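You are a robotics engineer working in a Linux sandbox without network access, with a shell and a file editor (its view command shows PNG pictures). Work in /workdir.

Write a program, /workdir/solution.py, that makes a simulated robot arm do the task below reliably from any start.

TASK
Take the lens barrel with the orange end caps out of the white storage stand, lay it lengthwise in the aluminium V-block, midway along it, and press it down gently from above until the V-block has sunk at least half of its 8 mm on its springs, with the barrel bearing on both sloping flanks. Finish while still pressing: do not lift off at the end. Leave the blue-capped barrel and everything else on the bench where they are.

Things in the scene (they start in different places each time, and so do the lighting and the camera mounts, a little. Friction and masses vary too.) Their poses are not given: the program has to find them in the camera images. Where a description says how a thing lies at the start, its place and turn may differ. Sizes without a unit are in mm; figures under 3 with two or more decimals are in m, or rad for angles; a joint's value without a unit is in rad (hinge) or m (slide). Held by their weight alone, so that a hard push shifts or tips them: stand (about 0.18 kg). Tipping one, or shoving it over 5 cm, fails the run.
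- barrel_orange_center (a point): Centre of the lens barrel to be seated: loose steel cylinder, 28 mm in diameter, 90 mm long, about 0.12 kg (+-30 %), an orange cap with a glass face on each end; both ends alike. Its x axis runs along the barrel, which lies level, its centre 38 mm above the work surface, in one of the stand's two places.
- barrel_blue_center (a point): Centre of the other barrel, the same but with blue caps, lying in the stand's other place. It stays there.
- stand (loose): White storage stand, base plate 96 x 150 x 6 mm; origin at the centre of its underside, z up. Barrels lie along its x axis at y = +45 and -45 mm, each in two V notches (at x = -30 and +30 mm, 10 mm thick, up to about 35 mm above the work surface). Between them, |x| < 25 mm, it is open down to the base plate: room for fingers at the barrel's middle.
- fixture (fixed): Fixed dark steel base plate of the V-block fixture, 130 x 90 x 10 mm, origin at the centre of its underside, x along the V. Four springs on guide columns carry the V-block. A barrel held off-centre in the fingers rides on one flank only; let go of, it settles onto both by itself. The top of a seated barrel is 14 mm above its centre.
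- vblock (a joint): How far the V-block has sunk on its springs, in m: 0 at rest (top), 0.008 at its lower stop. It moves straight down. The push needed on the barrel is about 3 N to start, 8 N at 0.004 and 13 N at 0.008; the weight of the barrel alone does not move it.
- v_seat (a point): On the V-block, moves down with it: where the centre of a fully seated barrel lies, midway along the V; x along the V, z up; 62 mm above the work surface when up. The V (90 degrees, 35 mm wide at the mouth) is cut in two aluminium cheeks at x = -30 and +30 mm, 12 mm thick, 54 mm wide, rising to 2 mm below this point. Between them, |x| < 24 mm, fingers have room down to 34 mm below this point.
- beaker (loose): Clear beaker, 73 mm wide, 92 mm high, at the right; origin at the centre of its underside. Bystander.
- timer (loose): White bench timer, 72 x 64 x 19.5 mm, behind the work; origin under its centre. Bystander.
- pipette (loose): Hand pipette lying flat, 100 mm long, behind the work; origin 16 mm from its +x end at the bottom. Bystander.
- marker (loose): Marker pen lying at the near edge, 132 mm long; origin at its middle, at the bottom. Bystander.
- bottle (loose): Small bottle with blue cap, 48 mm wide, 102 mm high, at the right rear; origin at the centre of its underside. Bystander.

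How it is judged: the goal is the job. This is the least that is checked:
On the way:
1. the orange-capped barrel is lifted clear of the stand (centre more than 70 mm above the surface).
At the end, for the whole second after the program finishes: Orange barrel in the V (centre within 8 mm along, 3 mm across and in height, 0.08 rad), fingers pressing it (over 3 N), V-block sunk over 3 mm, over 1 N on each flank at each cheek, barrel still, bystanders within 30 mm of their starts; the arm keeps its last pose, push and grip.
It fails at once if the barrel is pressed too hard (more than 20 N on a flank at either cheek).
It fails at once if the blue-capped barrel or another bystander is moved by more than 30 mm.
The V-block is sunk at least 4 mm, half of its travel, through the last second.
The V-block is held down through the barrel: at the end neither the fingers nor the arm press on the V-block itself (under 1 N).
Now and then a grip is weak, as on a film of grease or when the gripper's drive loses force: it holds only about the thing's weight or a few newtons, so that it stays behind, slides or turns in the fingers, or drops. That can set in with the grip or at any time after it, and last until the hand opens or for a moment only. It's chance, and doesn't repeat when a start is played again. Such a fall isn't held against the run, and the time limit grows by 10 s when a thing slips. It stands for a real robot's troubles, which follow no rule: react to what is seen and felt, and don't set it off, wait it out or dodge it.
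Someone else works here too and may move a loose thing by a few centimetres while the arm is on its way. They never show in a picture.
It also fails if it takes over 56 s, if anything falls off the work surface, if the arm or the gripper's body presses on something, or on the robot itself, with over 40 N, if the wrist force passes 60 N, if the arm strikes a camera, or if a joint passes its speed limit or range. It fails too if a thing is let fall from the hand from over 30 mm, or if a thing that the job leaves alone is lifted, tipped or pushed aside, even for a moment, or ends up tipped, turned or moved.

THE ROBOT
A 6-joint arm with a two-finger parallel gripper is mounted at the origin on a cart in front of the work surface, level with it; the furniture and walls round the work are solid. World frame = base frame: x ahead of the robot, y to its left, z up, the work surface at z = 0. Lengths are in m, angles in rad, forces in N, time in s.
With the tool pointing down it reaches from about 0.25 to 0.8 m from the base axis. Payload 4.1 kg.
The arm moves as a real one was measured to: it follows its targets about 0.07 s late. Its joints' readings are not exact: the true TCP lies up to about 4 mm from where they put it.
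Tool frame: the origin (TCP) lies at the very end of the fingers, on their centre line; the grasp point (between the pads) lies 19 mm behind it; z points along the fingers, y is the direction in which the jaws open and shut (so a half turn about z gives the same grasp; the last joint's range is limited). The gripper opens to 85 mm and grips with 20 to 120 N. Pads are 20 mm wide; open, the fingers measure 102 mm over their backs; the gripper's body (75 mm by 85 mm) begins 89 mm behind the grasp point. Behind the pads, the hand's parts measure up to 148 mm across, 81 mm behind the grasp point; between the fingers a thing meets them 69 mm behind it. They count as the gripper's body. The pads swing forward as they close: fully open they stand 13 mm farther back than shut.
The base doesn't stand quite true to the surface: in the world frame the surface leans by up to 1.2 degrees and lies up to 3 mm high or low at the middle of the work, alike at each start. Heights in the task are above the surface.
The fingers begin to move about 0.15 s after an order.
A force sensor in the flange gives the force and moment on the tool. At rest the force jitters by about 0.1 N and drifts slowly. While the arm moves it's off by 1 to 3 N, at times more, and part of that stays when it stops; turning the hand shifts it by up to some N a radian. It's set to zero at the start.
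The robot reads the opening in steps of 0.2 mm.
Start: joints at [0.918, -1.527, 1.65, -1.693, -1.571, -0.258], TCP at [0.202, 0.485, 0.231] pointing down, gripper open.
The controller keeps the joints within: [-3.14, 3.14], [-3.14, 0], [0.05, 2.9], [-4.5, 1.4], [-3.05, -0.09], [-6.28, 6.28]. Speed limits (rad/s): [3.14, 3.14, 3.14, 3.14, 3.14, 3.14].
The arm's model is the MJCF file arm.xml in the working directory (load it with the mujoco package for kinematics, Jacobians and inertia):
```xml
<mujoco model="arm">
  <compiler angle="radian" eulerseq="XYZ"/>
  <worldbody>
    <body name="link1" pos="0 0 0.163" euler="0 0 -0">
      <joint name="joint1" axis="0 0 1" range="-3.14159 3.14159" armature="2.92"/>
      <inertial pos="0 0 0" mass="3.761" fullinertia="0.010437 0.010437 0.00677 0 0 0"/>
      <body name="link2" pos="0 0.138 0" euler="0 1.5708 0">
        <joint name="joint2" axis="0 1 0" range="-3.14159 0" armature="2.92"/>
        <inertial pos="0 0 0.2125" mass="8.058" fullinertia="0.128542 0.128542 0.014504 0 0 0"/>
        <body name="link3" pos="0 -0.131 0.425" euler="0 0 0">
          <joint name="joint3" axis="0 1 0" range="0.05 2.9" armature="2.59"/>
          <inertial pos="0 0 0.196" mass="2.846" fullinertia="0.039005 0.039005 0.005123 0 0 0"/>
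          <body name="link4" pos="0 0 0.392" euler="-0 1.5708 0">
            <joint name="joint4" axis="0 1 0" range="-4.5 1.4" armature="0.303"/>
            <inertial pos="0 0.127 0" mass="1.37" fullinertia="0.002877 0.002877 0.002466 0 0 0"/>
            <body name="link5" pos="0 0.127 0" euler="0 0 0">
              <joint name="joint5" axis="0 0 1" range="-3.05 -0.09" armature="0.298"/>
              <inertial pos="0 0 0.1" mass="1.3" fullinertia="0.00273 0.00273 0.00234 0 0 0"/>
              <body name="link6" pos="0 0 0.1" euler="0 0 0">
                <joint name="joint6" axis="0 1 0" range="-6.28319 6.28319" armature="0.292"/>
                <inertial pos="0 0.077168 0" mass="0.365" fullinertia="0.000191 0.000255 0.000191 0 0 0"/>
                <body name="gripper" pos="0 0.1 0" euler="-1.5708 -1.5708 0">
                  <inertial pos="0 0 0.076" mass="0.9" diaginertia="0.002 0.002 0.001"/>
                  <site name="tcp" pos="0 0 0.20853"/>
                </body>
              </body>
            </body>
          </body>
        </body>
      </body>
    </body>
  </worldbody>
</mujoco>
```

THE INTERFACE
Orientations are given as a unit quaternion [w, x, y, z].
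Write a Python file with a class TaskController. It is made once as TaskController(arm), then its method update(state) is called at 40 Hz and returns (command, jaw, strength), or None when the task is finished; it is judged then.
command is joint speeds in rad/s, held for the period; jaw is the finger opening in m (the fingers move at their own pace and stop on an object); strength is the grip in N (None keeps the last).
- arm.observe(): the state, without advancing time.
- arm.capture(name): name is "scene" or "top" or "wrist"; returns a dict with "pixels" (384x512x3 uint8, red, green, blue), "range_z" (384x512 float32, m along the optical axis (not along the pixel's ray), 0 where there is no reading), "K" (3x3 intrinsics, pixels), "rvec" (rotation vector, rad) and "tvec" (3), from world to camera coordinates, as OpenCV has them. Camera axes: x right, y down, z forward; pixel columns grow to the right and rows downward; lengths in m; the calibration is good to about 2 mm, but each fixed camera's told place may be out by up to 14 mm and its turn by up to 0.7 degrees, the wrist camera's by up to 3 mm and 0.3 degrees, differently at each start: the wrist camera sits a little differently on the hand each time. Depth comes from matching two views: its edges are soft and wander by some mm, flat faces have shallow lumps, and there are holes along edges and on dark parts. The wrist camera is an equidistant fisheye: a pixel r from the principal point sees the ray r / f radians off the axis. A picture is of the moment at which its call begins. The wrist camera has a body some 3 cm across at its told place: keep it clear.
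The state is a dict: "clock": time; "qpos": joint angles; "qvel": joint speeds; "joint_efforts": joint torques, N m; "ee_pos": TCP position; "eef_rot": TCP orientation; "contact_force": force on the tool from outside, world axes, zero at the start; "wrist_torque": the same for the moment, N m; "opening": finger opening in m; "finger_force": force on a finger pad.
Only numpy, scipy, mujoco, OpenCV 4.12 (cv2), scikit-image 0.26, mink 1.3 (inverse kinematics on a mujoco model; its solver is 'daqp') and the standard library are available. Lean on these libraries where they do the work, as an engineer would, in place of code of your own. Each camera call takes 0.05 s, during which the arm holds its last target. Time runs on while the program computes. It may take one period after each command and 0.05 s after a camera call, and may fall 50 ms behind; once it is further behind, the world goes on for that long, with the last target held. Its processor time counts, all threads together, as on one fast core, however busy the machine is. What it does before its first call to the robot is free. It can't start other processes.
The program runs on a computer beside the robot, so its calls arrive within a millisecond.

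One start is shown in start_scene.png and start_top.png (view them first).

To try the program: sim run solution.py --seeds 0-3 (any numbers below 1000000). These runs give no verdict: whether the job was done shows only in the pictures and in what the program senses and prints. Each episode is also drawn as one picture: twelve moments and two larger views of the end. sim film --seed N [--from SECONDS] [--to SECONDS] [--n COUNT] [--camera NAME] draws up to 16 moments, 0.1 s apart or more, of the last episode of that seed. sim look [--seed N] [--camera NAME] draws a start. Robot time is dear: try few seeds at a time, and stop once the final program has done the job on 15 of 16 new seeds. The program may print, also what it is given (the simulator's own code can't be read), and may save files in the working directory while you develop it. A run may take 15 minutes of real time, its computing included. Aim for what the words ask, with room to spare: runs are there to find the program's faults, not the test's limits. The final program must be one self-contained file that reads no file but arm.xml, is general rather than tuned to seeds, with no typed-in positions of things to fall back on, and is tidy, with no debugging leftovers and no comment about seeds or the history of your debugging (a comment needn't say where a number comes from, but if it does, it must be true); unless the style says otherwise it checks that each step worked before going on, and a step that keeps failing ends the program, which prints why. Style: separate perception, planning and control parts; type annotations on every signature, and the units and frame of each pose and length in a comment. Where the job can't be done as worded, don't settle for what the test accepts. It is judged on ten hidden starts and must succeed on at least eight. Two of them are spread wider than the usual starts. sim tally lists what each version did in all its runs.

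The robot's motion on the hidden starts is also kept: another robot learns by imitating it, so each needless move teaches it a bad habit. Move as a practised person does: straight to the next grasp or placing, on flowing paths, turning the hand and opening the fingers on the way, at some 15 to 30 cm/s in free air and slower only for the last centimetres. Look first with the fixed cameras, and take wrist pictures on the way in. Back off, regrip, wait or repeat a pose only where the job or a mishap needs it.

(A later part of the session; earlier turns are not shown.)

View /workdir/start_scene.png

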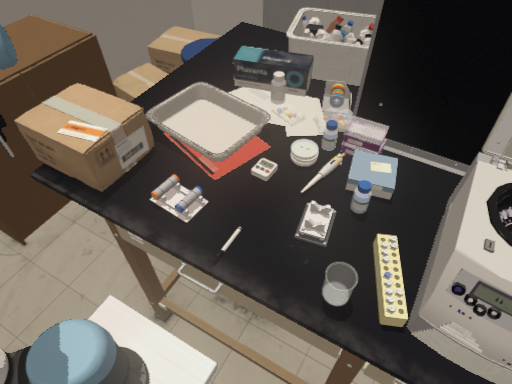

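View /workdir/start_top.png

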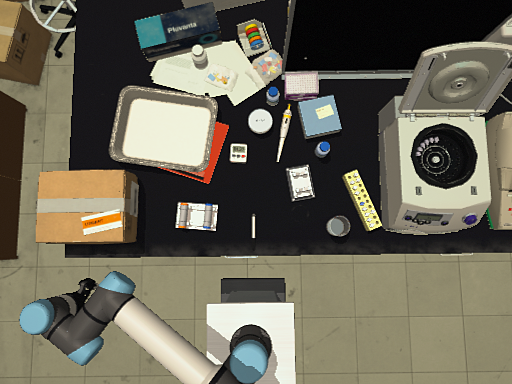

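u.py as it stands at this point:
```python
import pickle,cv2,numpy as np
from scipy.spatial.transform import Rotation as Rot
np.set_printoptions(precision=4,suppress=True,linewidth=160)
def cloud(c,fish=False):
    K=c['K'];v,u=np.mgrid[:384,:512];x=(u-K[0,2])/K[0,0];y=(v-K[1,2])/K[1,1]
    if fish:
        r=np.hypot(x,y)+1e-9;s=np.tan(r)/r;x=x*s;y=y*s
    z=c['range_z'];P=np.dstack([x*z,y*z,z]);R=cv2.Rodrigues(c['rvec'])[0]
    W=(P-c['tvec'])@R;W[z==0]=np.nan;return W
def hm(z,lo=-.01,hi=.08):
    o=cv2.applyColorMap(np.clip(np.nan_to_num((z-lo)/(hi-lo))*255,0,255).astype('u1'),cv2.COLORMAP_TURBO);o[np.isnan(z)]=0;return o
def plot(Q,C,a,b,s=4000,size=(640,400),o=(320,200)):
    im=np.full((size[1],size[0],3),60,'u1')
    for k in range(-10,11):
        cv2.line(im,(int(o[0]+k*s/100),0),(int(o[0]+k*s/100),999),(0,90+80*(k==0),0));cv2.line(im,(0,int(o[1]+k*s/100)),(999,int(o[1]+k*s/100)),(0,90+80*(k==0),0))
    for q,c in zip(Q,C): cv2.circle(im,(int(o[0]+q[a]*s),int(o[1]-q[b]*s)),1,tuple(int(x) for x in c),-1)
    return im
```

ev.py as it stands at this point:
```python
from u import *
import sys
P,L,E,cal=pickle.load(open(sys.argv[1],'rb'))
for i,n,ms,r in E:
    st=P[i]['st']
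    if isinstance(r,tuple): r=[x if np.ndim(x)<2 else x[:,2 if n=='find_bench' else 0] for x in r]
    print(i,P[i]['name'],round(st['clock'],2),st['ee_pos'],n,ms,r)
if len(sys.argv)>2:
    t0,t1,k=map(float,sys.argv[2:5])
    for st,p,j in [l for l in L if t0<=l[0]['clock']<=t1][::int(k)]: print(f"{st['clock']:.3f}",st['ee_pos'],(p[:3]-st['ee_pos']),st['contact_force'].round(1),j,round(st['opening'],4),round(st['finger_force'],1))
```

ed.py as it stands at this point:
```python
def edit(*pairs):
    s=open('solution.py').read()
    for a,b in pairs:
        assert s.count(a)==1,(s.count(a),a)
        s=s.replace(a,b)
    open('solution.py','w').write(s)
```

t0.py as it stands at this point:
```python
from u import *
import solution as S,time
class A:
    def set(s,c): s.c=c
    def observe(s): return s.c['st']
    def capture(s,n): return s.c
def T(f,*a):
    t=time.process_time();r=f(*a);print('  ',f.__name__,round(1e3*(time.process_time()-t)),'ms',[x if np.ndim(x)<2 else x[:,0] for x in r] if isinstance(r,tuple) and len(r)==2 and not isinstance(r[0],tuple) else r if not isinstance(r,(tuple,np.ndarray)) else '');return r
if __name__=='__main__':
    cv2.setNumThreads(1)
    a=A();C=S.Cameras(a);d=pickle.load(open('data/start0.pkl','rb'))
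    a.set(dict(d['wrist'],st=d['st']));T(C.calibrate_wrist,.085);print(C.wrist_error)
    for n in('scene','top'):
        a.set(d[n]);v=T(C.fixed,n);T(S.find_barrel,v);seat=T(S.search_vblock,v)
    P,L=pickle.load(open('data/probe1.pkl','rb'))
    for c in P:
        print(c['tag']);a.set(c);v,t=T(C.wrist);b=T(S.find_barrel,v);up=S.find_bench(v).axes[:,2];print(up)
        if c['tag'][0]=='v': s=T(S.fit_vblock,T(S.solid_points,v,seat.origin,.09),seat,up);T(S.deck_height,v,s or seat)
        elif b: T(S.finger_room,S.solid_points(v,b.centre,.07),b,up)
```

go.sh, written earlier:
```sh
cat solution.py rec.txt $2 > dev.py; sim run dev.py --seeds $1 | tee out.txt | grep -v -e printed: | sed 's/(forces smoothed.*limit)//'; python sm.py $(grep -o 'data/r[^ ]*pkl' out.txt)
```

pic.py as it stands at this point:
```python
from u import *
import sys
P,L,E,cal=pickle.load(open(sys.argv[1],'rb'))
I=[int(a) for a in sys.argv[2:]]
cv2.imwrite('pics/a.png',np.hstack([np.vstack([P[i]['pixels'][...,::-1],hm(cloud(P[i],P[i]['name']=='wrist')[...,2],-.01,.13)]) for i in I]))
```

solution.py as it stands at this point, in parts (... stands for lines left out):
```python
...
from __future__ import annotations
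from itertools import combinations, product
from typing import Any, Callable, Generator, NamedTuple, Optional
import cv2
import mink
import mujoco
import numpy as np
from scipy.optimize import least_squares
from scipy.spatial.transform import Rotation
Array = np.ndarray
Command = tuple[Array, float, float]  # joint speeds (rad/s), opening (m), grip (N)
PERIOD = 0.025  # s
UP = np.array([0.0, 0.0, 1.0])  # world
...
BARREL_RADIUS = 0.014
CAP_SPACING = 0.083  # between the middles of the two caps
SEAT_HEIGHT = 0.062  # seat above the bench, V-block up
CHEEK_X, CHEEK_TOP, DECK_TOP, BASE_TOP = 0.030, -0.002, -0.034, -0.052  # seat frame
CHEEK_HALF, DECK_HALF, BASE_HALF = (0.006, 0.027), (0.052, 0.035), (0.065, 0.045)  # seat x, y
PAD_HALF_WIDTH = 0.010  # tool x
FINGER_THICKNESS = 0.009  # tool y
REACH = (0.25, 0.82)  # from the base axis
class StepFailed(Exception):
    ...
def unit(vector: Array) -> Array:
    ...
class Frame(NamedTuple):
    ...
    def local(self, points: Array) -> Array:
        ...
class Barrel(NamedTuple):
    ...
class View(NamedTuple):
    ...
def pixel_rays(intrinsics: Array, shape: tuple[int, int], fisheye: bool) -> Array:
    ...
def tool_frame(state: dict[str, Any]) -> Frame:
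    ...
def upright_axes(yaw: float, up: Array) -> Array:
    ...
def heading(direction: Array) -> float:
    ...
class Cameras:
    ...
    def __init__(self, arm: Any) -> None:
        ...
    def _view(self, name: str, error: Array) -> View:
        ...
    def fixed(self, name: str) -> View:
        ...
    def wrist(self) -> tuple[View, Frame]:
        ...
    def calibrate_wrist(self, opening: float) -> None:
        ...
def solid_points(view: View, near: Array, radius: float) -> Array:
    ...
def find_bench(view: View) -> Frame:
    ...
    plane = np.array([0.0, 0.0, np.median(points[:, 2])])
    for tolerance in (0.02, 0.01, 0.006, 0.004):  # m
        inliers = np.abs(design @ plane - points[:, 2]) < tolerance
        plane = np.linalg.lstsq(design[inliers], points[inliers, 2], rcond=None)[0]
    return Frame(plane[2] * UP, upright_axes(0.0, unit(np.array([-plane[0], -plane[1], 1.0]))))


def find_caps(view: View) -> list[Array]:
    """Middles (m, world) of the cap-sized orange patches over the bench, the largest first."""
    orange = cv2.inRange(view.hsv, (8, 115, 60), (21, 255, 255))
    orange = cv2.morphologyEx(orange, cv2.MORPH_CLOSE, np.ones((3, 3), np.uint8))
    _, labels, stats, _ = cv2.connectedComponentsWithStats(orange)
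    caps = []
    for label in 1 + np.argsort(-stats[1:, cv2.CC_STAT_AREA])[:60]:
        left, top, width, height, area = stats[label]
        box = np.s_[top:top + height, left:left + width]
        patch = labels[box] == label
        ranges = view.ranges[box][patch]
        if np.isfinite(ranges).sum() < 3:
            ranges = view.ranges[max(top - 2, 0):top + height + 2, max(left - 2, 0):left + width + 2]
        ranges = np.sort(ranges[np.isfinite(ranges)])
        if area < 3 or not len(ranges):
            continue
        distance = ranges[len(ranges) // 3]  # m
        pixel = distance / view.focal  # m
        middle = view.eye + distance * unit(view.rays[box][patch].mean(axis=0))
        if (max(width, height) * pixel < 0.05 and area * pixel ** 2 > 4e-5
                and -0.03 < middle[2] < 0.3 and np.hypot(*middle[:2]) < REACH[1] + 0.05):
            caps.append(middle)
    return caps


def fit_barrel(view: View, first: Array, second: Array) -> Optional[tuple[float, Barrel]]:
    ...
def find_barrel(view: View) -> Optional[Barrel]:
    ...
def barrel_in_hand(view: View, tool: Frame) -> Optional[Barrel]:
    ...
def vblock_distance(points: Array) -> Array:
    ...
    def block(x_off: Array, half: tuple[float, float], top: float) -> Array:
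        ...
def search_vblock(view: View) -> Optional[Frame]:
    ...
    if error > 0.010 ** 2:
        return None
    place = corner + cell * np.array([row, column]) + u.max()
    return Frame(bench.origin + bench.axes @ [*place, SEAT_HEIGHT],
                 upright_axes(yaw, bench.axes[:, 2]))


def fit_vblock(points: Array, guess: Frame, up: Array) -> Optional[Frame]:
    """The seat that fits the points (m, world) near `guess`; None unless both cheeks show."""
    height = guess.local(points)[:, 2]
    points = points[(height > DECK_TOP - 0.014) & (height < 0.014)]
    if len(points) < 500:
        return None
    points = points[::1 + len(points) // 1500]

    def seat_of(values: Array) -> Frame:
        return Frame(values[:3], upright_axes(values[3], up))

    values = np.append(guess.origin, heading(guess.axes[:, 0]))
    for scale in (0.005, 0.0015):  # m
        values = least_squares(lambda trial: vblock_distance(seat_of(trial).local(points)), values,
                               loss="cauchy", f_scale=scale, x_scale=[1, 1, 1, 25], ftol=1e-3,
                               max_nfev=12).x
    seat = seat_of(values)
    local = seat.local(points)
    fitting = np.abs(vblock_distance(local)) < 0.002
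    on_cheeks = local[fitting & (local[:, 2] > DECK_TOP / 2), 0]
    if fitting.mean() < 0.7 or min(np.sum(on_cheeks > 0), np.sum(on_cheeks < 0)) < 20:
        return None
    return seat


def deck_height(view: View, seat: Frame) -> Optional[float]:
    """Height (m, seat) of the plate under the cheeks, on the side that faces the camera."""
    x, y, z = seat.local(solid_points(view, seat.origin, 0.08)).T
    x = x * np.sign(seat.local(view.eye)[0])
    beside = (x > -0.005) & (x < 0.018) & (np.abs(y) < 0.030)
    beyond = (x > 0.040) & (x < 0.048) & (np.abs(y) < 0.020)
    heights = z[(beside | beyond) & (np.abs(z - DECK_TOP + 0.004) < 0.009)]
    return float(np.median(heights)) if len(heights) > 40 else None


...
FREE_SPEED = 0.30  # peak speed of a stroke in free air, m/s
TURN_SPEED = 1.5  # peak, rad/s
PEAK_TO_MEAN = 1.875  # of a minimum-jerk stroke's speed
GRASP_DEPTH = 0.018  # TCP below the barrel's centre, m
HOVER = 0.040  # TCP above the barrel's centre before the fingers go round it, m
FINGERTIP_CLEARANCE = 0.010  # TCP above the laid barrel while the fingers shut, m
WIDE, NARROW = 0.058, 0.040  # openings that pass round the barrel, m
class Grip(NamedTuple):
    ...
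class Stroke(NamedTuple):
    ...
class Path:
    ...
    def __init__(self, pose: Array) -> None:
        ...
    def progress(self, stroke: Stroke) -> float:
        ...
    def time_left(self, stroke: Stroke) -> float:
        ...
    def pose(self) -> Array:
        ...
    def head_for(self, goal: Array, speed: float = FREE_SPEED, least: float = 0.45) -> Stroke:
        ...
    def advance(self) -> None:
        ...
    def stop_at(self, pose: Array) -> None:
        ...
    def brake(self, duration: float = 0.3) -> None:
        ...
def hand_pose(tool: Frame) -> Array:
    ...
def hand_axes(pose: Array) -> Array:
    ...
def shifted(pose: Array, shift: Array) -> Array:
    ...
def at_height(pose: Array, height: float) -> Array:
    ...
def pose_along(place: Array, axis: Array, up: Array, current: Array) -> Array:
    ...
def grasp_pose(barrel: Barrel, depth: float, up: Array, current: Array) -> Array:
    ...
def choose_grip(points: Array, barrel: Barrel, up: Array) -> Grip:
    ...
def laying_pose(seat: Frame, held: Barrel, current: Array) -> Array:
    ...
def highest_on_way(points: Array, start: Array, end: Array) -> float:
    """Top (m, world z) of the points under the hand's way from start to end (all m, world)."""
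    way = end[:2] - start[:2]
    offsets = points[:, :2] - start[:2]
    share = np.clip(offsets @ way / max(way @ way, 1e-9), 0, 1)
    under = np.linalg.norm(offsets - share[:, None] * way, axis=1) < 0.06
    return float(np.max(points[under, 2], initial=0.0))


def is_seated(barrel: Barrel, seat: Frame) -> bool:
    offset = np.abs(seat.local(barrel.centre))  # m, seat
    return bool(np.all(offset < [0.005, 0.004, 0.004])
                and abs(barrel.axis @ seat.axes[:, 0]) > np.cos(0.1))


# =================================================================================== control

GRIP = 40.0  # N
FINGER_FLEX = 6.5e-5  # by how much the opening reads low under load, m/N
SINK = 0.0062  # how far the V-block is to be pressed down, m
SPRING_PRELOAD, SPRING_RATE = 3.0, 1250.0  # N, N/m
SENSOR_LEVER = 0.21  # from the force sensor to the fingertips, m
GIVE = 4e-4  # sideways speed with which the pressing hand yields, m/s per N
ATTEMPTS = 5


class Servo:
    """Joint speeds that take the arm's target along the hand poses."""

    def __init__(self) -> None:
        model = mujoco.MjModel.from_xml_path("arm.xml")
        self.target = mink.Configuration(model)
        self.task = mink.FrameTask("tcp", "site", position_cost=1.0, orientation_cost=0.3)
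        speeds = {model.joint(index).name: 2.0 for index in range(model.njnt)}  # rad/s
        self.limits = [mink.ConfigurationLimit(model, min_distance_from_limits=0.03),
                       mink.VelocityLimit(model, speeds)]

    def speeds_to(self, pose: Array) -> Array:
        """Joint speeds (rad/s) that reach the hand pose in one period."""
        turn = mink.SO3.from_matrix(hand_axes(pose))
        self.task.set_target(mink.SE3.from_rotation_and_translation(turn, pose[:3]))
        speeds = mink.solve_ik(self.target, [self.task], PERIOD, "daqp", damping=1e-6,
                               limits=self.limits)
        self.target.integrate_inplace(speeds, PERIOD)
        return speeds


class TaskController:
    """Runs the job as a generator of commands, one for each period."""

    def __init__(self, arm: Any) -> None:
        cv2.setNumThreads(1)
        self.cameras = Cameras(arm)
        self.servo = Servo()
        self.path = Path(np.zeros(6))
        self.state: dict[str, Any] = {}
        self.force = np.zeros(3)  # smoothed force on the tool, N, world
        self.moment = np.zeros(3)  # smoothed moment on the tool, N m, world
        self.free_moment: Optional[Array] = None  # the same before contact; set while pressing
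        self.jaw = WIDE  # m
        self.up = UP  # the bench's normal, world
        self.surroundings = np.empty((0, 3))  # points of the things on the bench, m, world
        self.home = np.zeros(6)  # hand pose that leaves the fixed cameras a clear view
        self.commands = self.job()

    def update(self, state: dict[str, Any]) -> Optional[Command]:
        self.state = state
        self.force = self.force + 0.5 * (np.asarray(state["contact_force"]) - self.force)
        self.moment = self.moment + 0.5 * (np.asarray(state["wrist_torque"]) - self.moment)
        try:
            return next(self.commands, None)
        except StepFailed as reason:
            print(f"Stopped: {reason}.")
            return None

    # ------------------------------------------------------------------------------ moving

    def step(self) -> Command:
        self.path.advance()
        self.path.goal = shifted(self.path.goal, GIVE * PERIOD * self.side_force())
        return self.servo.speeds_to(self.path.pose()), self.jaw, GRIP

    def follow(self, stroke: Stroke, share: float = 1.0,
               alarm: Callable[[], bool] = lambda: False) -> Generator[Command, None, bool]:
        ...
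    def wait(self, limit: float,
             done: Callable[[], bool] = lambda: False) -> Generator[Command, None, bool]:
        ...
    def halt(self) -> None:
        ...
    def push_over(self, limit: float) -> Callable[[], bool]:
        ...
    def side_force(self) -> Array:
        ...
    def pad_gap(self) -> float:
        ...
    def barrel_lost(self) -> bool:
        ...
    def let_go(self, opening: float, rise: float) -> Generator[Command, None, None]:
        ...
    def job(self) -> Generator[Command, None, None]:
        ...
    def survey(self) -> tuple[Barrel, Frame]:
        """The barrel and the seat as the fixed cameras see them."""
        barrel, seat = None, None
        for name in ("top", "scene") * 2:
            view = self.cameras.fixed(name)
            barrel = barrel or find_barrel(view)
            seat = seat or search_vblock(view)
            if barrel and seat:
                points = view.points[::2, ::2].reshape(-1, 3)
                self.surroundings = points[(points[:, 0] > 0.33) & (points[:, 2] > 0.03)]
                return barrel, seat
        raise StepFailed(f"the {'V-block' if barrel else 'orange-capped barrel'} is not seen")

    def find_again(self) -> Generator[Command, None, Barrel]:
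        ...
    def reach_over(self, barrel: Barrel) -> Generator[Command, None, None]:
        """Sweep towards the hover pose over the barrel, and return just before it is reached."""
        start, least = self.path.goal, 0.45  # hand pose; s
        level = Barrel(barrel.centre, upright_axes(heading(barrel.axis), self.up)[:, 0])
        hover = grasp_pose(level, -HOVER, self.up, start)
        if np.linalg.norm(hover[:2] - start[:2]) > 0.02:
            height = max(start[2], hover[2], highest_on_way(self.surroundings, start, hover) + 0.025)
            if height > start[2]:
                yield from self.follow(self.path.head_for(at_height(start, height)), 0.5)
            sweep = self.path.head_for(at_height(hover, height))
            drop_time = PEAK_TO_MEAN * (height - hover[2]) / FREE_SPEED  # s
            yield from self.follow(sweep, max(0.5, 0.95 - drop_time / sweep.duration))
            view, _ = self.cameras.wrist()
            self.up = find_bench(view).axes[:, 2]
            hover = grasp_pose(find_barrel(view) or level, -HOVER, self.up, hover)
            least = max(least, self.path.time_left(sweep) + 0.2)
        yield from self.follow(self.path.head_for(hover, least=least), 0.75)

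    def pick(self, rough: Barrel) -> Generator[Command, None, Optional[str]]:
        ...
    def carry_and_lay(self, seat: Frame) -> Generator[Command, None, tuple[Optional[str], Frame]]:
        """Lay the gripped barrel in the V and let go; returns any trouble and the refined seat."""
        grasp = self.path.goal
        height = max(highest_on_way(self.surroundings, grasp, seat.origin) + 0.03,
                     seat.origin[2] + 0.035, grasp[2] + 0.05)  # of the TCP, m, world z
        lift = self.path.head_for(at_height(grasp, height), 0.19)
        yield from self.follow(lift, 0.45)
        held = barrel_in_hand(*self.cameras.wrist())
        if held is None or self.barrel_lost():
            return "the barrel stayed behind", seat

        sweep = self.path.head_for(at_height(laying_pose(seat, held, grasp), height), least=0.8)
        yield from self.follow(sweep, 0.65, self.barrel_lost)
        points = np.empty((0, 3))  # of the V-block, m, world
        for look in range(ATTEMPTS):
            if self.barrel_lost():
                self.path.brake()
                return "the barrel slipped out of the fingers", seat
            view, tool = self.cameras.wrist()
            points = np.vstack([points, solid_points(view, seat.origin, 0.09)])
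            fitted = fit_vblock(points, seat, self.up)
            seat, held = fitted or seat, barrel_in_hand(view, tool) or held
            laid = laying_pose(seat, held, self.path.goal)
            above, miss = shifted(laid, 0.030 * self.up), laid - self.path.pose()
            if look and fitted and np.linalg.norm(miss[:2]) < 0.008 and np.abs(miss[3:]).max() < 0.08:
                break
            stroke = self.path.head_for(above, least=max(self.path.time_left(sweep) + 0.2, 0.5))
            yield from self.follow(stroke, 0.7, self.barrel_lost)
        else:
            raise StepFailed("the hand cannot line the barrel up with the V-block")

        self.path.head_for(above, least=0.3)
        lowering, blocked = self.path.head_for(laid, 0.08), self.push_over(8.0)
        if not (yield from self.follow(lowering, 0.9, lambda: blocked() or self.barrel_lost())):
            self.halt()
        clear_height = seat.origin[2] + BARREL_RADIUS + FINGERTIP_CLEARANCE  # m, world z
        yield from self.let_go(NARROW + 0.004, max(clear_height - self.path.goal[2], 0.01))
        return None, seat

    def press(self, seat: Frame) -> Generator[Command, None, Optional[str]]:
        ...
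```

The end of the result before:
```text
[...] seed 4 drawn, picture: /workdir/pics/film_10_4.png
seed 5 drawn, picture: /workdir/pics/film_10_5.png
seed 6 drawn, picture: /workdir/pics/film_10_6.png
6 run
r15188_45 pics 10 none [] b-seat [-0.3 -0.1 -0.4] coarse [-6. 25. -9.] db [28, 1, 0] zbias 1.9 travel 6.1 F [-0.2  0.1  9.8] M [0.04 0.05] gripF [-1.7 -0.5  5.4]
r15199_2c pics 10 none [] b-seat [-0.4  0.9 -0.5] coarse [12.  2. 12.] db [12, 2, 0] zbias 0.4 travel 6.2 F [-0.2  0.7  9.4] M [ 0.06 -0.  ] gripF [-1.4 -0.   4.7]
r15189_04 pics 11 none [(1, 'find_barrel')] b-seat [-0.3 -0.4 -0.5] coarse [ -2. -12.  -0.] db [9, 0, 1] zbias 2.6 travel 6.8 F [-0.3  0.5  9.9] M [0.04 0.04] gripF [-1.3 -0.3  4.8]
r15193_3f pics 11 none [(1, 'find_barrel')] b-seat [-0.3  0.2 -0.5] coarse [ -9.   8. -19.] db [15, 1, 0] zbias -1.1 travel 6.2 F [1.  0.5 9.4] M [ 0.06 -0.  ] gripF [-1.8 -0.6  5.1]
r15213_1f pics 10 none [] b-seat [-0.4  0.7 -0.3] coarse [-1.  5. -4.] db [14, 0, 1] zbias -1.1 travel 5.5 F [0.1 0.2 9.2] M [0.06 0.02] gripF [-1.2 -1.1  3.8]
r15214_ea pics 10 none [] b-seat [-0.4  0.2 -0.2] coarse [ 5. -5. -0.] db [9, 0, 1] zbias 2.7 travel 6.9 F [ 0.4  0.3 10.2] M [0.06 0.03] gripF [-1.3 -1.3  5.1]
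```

```bash
cd /workdir; cat > tr.py <<'E'
from u import *
import sys
rows=[]
for f in sys.argv[1:]:
    P,L,E,cal=pickle.load(open(f,'rb'));t=np.array([l[0]['clock'] for l in L]);X=np.array([l[0]['ee_pos'] for l in L])
    im=np.full((200,1400,3),255,'u1');sx=1390/max(13,t[-1])
    def ln(y,c): cv2.polylines(im,[np.c_[t*sx,190-np.array(y)*180].astype('i4')],False,c,1,16)
    for p in P: cv2.line(im,(int(p['st']['clock']*sx),0),(int(p['st']['clock']*sx),200),(220,220,220))
    ln(np.linalg.norm(np.gradient(X,t,axis=0),axis=1)/.4,(0,0,255));ln(X[:,2]/.25,(255,0,0));ln([l[0]['opening']/.1 for l in L],(0,150,0));ln([l[0]['qpos'][5]/6+.5 for l in L],(200,0,200));ln([l[0]['contact_force'][2]/25+.2 for l in L],(0,0,0));ln([l[0]['finger_force']/50 for l in L],(0,170,220))
    cv2.putText(im,f+f' {t[-1]:.1f}s',(1150,15),0,.45,(0,0,0));im[-1]=0;rows.append(im)
cv2.imwrite('pics/a.png',np.vstack(rows))
E
python tr.py $(grep -o 'data/r[^ ]*pkl' out.txt); python ev.py data/r15193_3f.pkl
```

View /workdir/pics/a.png

```text
1 top 0.05 [0.2019 0.4846 0.2312] find_barrel 4 None
1 top 0.05 [0.2019 0.4846 0.2312] find_bench 4 [array([-0.    , -0.    , -0.0034]), array([0.0208, 0.0119, 0.9997])]
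1 top 0.05 [0.2019 0.4846 0.2312] search_vblock 133 [array([ 0.6262, -0.2044,  0.048 ]), array([ 0.9657,  0.2586, -0.0231])]
2 scene 0.19 [0.2019 0.4846 0.2311] find_barrel 4 [array([0.4317, 0.2515, 0.0433]), array([ 0.9896,  0.1419, -0.0233])]
3 wrist 2.19 [0.3042 0.381  0.5256] find_bench 4 [array([0.    , 0.    , 0.0125]), array([0.0136, 0.0137, 0.9998])]
3 wrist 2.19 [0.3042 0.381  0.5256] find_barrel 4 [array([0.4459, 0.246 , 0.0406]), array([0.9889, 0.1481, 0.01  ])]
4 wrist 4.34 [0.4446 0.2472 0.1355] find_barrel 8 [array([0.4458, 0.2457, 0.0399]), array([-0.9894, -0.1445,  0.0167])]
4 wrist 4.34 [0.4446 0.2472 0.1355] choose_grip 0 [0.0, 0.018, 0.058]
5 wrist 5.09 [0.4454 0.2454 0.0245] find_barrel 8 [array([0.446 , 0.2459, 0.0396]), array([-0.9891, -0.146 ,  0.0169])]
6 wrist 5.89 [0.4452 0.2453 0.0411] find_barrel 8 [array([0.4459, 0.2457, 0.0586]), array([-0.9884, -0.1505,  0.0198])]
6 wrist 5.89 [0.4452 0.2453 0.0411] barrel_in_hand 8 [array([ 0.0004, -0.    , -0.0175]), array([ 1.   , -0.   ,  0.003])]
7 wrist 7.92 [ 0.5777 -0.0854  0.0935] fit_vblock 12 [array([ 0.6375, -0.2101,  0.0674]), array([ 0.9711,  0.2379, -0.0165])]
7 wrist 7.92 [ 0.5777 -0.0854  0.0935] find_barrel 8 [array([ 0.5784, -0.0851,  0.1109]), array([-0.9729, -0.2307,  0.0181])]
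7 wrist 7.92 [ 0.5777 -0.0854  0.0935] barrel_in_hand 8 [array([ 0.0004,  0.    , -0.0174]), array([ 1.    , -0.    , -0.0009])]
8 wrist 8.87 [ 0.6341 -0.2074  0.0827] fit_vblock 8 [array([ 0.6374, -0.2102,  0.0673]), array([ 0.9715,  0.2365, -0.0165])]
8 wrist 8.87 [ 0.6341 -0.2074  0.0827] find_barrel 4 [array([ 0.6346, -0.2069,  0.1001]), array([-0.9695, -0.2443,  0.0189])]
8 wrist 8.87 [ 0.6341 -0.2074  0.0827] barrel_in_hand 4 [array([ 0.0003, -0.    , -0.0174]), array([ 1.    , -0.    ,  0.0007])]
9 wrist 10.24 [ 0.6374 -0.2101  0.082 ] find_barrel 4 [array([ 0.6371, -0.21  ,  0.0668]), array([-0.9707, -0.2392,  0.0218])]
9 wrist 10.24 [ 0.6374 -0.2101  0.082 ] deck_height 4 -0.034189147052373116
10 wrist 12.39 [ 0.6374 -0.2098  0.0757] deck_height 12 -0.039873035431174625
```

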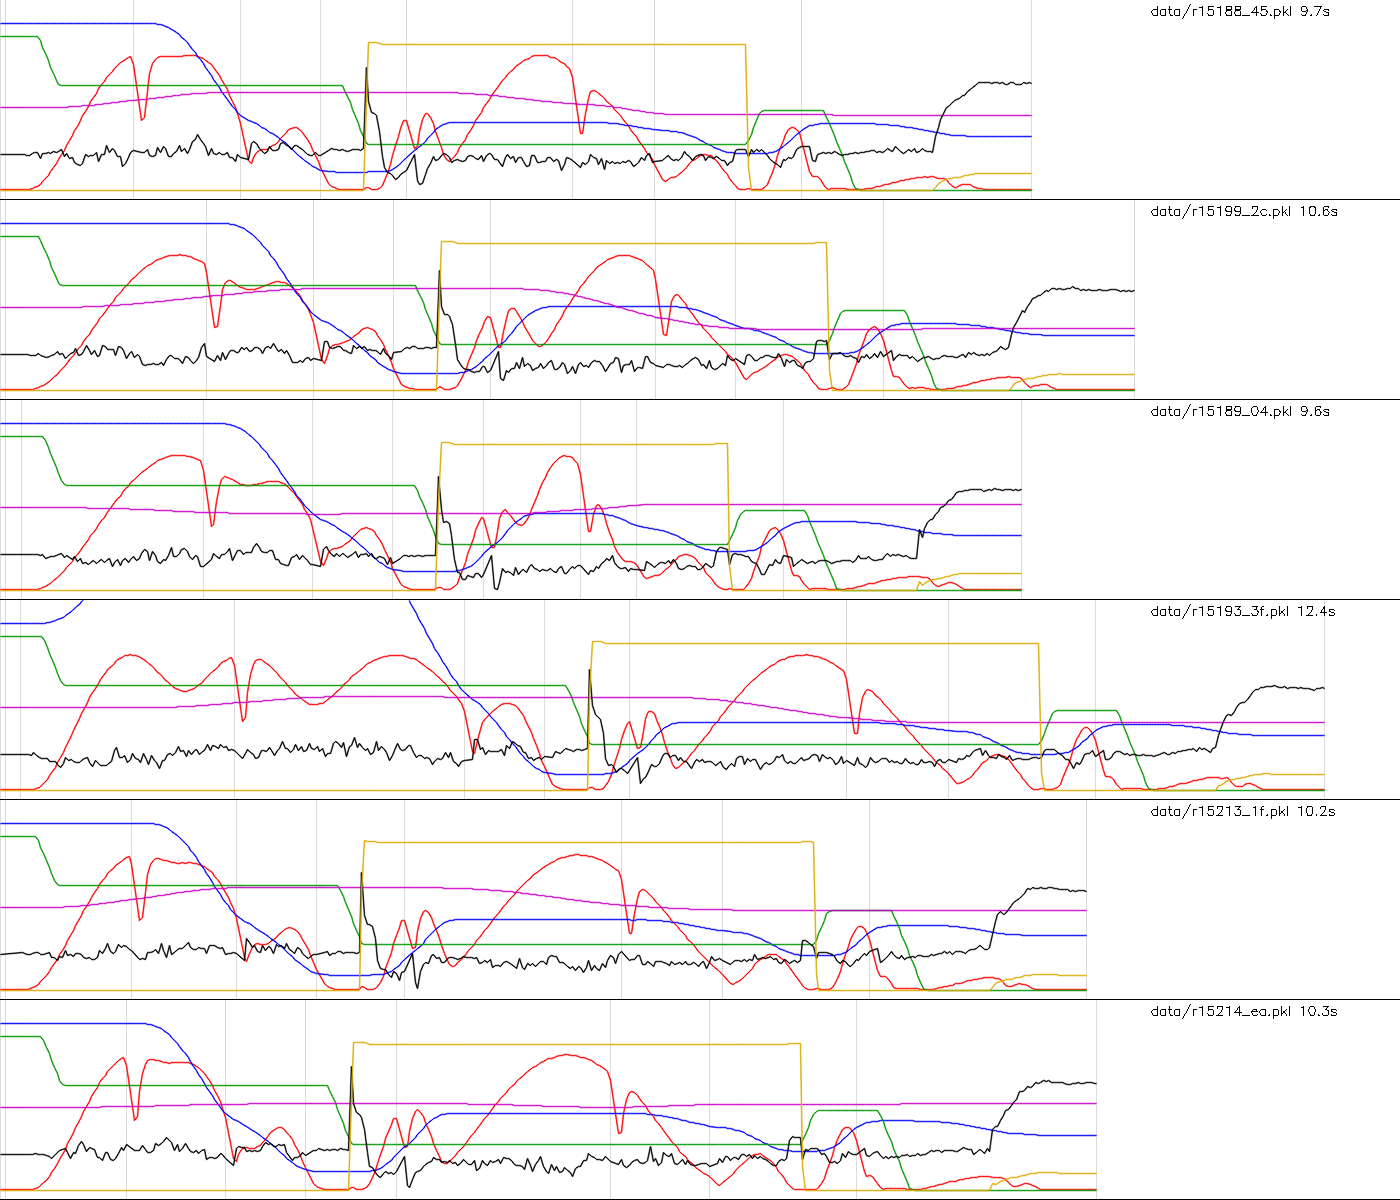

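```bash
cd /workdir; python - <<'E'
from ed import edit
s=open('solution.py').read()
def between(a,b): return s[s.index(a):s.index(b)]
edit((between("def fit_vblock","def deck_height"),'''def fit_vblock(points: Array, guess: Frame, bench: Frame) -> Optional[Frame]:
    """The seat that fits the points (m, world) near `guess`; None unless both cheeks show."""
    height = bench.local(points)[:, 2] - SEAT_HEIGHT
    points = points[(height > DECK_TOP - 0.009) & (height < 0.008)]
    if len(points) < 500:
        return None
    points, up = points[::1 + len(points) // 1500], bench.axes[:, 2]

    def seat_of(values: Array) -> Frame:
        """The seat at [x, y, z] (m, world) and yaw (rad)."""
        return Frame(values[:3], upright_axes(values[3], up))

    origin = guess.origin + (SEAT_HEIGHT - bench.local(guess.origin)[2]) * up
    sample = Frame(origin, guess.axes).local(points[::5])
    steps = np.linspace(-0.04, 0.04, 9)  # m
    shift = min(product(steps, steps, [0.0]),
                key=lambda trial: np.minimum(np.abs(vblock_distance(sample - trial)), 0.01).sum())
    values = np.append(origin + guess.axes @ shift, heading(guess.axes[:, 0]))
    for scale in (0.004, 0.0015):  # m
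        values = least_squares(lambda trial: vblock_distance(seat_of(trial).local(points)), values,
                               loss="cauchy", f_scale=scale, x_scale=[1, 1, 1, 25], ftol=1e-3,
                               max_nfev=12).x
        points = points[np.all(np.abs(seat_of(values).local(points)[:, :2]) < BASE_HALF, axis=1)]
        if len(points) < 200:
            return None
    local = seat_of(values).local(points)
    fitting = np.abs(vblock_distance(local)) < 0.002
    on_cheeks = local[fitting & (local[:, 2] > DECK_TOP / 2), 0]
    if fitting.mean() < 0.75 or min(np.sum(on_cheeks > 0), np.sum(on_cheeks < 0)) < 12:
        return None
    return seat_of(values)


'''),
('''def find_caps(''','''def find_surroundings(view: View) -> Array:
    """Points of the things on the bench as [world x, world y, height above the bench], m."""
    points = solid_points(view, np.zeros(3), REACH[1] + 0.1)
    points[:, 2] = find_bench(view).local(points)[:, 2]
    return points[(points[:, 0] > REACH[0] + 0.08) & (points[:, 2] > 0.03) & (points[:, 2] < 0.2)]


def find_caps('''),
('''    """Top (m, world z) of the points under the hand's way from start to end (all m, world)."""''',
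 '''    """Height (m) of the surroundings under the hand's way from start to end (m, world)."""'''),
(between("        barrel, seat = None, None","        raise StepFailed(f\"the {'V-block'"),'''        barrel, seat = None, None
        for name in ("top", "scene") * 2:
            view = self.cameras.fixed(name)
            if name == "top":
                self.surroundings = find_surroundings(view)
            barrel = barrel or find_barrel(view)
            seat = seat or search_vblock(view)
            if barrel and seat:
                return barrel, seat
'''),
('''        self.up = UP  # the bench's normal, world
        self.surroundings = np.empty((0, 3))  # points of the things on the bench, m, world
''','''        self.bench = Frame(np.zeros(3), np.eye(3))  # the work surface
        self.surroundings = np.empty((0, 3))  # world x, y and height above the bench, m
'''),
('''    # ------------------------------------------------------------------------------ moving
''','''    @property
    def up(self) -> Array:
        """The bench's normal, world."""
        return self.bench.axes[:, 2]

    # ------------------------------------------------------------------------------ moving
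'''),
("self.up = find_bench(view).axes[:, 2]","self.bench = find_bench(view)"),
("fit_vblock(points, seat, self.up)","fit_vblock(points, seat, self.bench)"),
("solid_points(view, seat.origin, 0.09)","solid_points(view, seat.origin, 0.11)"),
('''        height = max(highest_on_way(self.surroundings, grasp, seat.origin) + 0.03,
                     seat.origin[2] + 0.035, grasp[2] + 0.05)  # of the TCP, m, world z
''','''        floor = seat.origin[2] - self.bench.local(seat.origin)[2]  # of the bench, m, world z
        tallest = max(highest_on_way(self.surroundings, grasp, seat.origin), SEAT_HEIGHT)  # m
        height = max(floor + tallest + 0.035, grasp[2] + 0.05)  # of the TCP, m, world z
'''))
E
cat > t1.py <<'E'
from t0 import *
import glob
cv2.setNumThreads(1);rng=np.random.default_rng(0)
for f in sorted(glob.glob('data/r1[5-9]*.pkl')):
    P,L,E,cal=pickle.load(open(f,'rb'));a=A();C=S.Cameras(a);C.wrist_error=cal
    e=[e for e in E if e[1]=='fit_vblock'];seat=S.Frame(*e[-1][3]);bench=S.Frame(*[x for x in E if x[1]=='find_bench'][-1][3])
    a.set(P[e[0][0]]);v,_=C.wrist();R=[];t=time.process_time()
    for k in range(20):
        g=S.Frame(seat.origin+rng.uniform(-1,1,3)*[.035,.035,.025],S.upright_axes(S.heading(seat.axes[:,0])+rng.uniform(-.2,.2),S.UP))
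        r=S.fit_vblock(S.solid_points(v,g.origin,.11),g,bench);R.append(np.r_[seat.local(r.origin),r.axes[:,0]@seat.axes[:,1]]*1e3 if r else [np.nan]*4)
    t=(time.process_time()-t)/20
    a.set(P[1]);su=S.find_surroundings(C.fixed('top'));b=[x[3] for x in E if x[1]=='find_barrel' and x[3]][1]
    print(f,np.abs(R).max(0).round(1),round(t,3),bench.local(seat.origin)[2].round(4),S.highest_on_way(su,L[0][1],b[0]),S.highest_on_way(su,b[0],seat.origin))
E
OMP_NUM_THREADS=1 python t1.py
cat > drop.txt <<'E'
def _tamper(s,st,r):
    if not hasattr(s,'t0'): s.t0=None; s.dl=[0.0,0.45,0.95,1.25,1.6,2.2][int(abs(s.cameras.wrist_error[1])*1e7)%6]
    if s.t0 is None and st['finger_force']>20: s.t0=st['clock']+s.dl; print('inject drop at',round(s.t0,2),'delay',s.dl)
    if s.t0 and s.t0<=st['clock']<s.t0+(.5 if s.dl==0 else .2): return r[0],.031,r[2]
    return r
TaskController.tamper=_tamper
E
bash go.sh 7-12 drop.txt
```

```text
data/r15188_45.pkl [ 0.3  0.2  0.1 12.4] 0.023 0.0614 0.058382478069030706 0.058382478069030706
data/r15189_04.pkl [0.2 0.1 0.1 6.2] 0.019 0.0613 0.057338127455001234 0.061857842590006505
data/r15193_3f.pkl [0.2 0.2 0.1 3.3] 0.019 0.0606 0.0571880946119154 0.0571880946119154
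data/r15199_2c.pkl [0.2 0.  0.2 0.8] 0.019 0.0603 0.05710182162188778 0.05710182162188778
data/r15213_1f.pkl [0.5 0.3 0.1 6.5] 0.02 0.0616 0.05541317855427536 0.05999635030562921
data/r15214_ea.pkl [0.3 0.3 0.  6.2] 0.022 0.062 0.061273761066501065 0.061273761066501065
seed 7: ran (13.69 s, 0.12 s of it while the program computed)
  peaks : {'wrist_N': 9.08, 'joint_speed': 0.44}
    inject drop at 4.79 delay 0.45
    4.8 s: the barrel slipped out of the fingers; looking for it again.
    Done: the V-block is 5.6 mm down under 9.9 N.
    data/r15446_48.pkl t= 12.3417 cal [-1.   0.4  0. ]
seed 8: ran (17.97 s, 0.12 s of it while the program computed)
  peaks : {'wrist_N': 8.68, 'joint_speed': 0.23}
    inject drop at 5.69 delay 2.2
    6.1 s: the barrel slipped out of the fingers; looking for it again.
    Done: the V-block is 5.5 mm down under 9.8 N.
    data/r15455_9d.pkl t= 16.6167 cal [-1.3  0.3  0. ]
seed 9: ran (15.77 s, 0.12 s of it while the program computed)
  peaks : {'wrist_N': 9.65, 'joint_speed': 0.21}
    inject drop at 4.77 delay 0.95
    5.2 s: the barrel slipped out of the fingers; looking for it again.
    Done: the V-block is 6.2 mm down under 9.2 N.
    data/r15442_19.pkl t= 14.4167 cal [-0.4  2.5  0. ]
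seed 10: stopped at 8.65 s: the force at the wrist passed 60 N (8.65 s, 0.13 s of it while the program computed)
  peaks : {'wrist_N': 61.29, 'joint_speed': 0.23}
    inject drop at 5.46 delay 1.25
    5.9 s: the barrel slipped out of the fingers; looking for it again.
seed 11: ran (18.0 s, 0.1 s of it while the program computed)
  peaks : {'wrist_N': 9.42, 'joint_speed': 0.32}
    inject drop at 4.58 delay 0.45
    5.0 s: the barrel slipped out of the fingers; looking for it again.
    7.6 s: the barrel stayed behind; looking for it again.
    Done: the V-block is 6.4 mm down under 8.9 N.
    data/r15462_63.pkl t= 16.65 cal [-2.7  2.1  0. ]
seed 12: ran (11.46 s, 0.11 s of it while the program computed)
  peaks : {'wrist_N': 9.13, 'joint_speed': 0.46}
    inject drop at 6.71 delay 2.2
    Done: the V-block is 6.2 mm down under 9.8 N.
    data/r15465_9b.pkl t= 10.1083 cal [0.7 1.3 0. ]
seed 7 drawn, picture: /workdir/pics/film_16_7.png
seed 8 drawn, picture: /workdir/pics/film_16_8.png
seed 9 drawn, picture: /workdir/pics/film_16_9.png
seed 10 drawn, picture: /workdir/pics/film_16_10.png
seed 11 drawn, picture: /workdir/pics/film_16_11.png
seed 12 drawn, picture: /workdir/pics/film_16_12.png
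6 run
r15446_48 pics 17 none [(1, 'find_barrel'), (2, 'find_barrel')] b-seat [-0.4 -0.4 -0.1] coarse [ 7.  0. -1.] db [11, 1, 1] zbias 1.1 travel 5.7 F [ 1.2 -0.6  9.8] M [ 0.06 -0.  ] gripF [-1.7  0.8  5.6]
r15455_9d pics 20 none [] b-seat [-0.4  0.1 -0.4] coarse [ 1. -2.  6.] db [6, 2, 2] zbias 1.2 travel 5.9 F [0.2 0.1 9.8] M [0.06 0.02] gripF [-0.5 -0.1  2.4]
r15442_19 pics 16 none [] b-seat [-0.3  0.2 -0.7] coarse [ 13.   5. -10.] db [25, 2, 0] zbias 2.6 travel 6.3 F [0.3 0.2 9.2] M [0.05 0.02] gripF [-1.2 -0.1  4.3]
r15462_63 pics 21 none [(2, 'find_barrel'), (11, 'barrel_in_hand')] b-seat [ 0.7  0.1 -0.3] coarse [-20.   6.  -4.] db [21, 0, 0] zbias 0.4 travel 6.5 F [0.2 0.1 9. ] M [0.06 0.03] gripF [-1.  -0.4  3.9]
r15465_9b pics 10 none [] b-seat [-0.1  0.  -0.6] coarse [  6.  15. -17.] db [26, 2, 1] zbias 4.1 travel 6.4 F [ 0.  -0.5  9.8] M [0.06 0.02] gripF [-2.7 -0.2  6.1]
```

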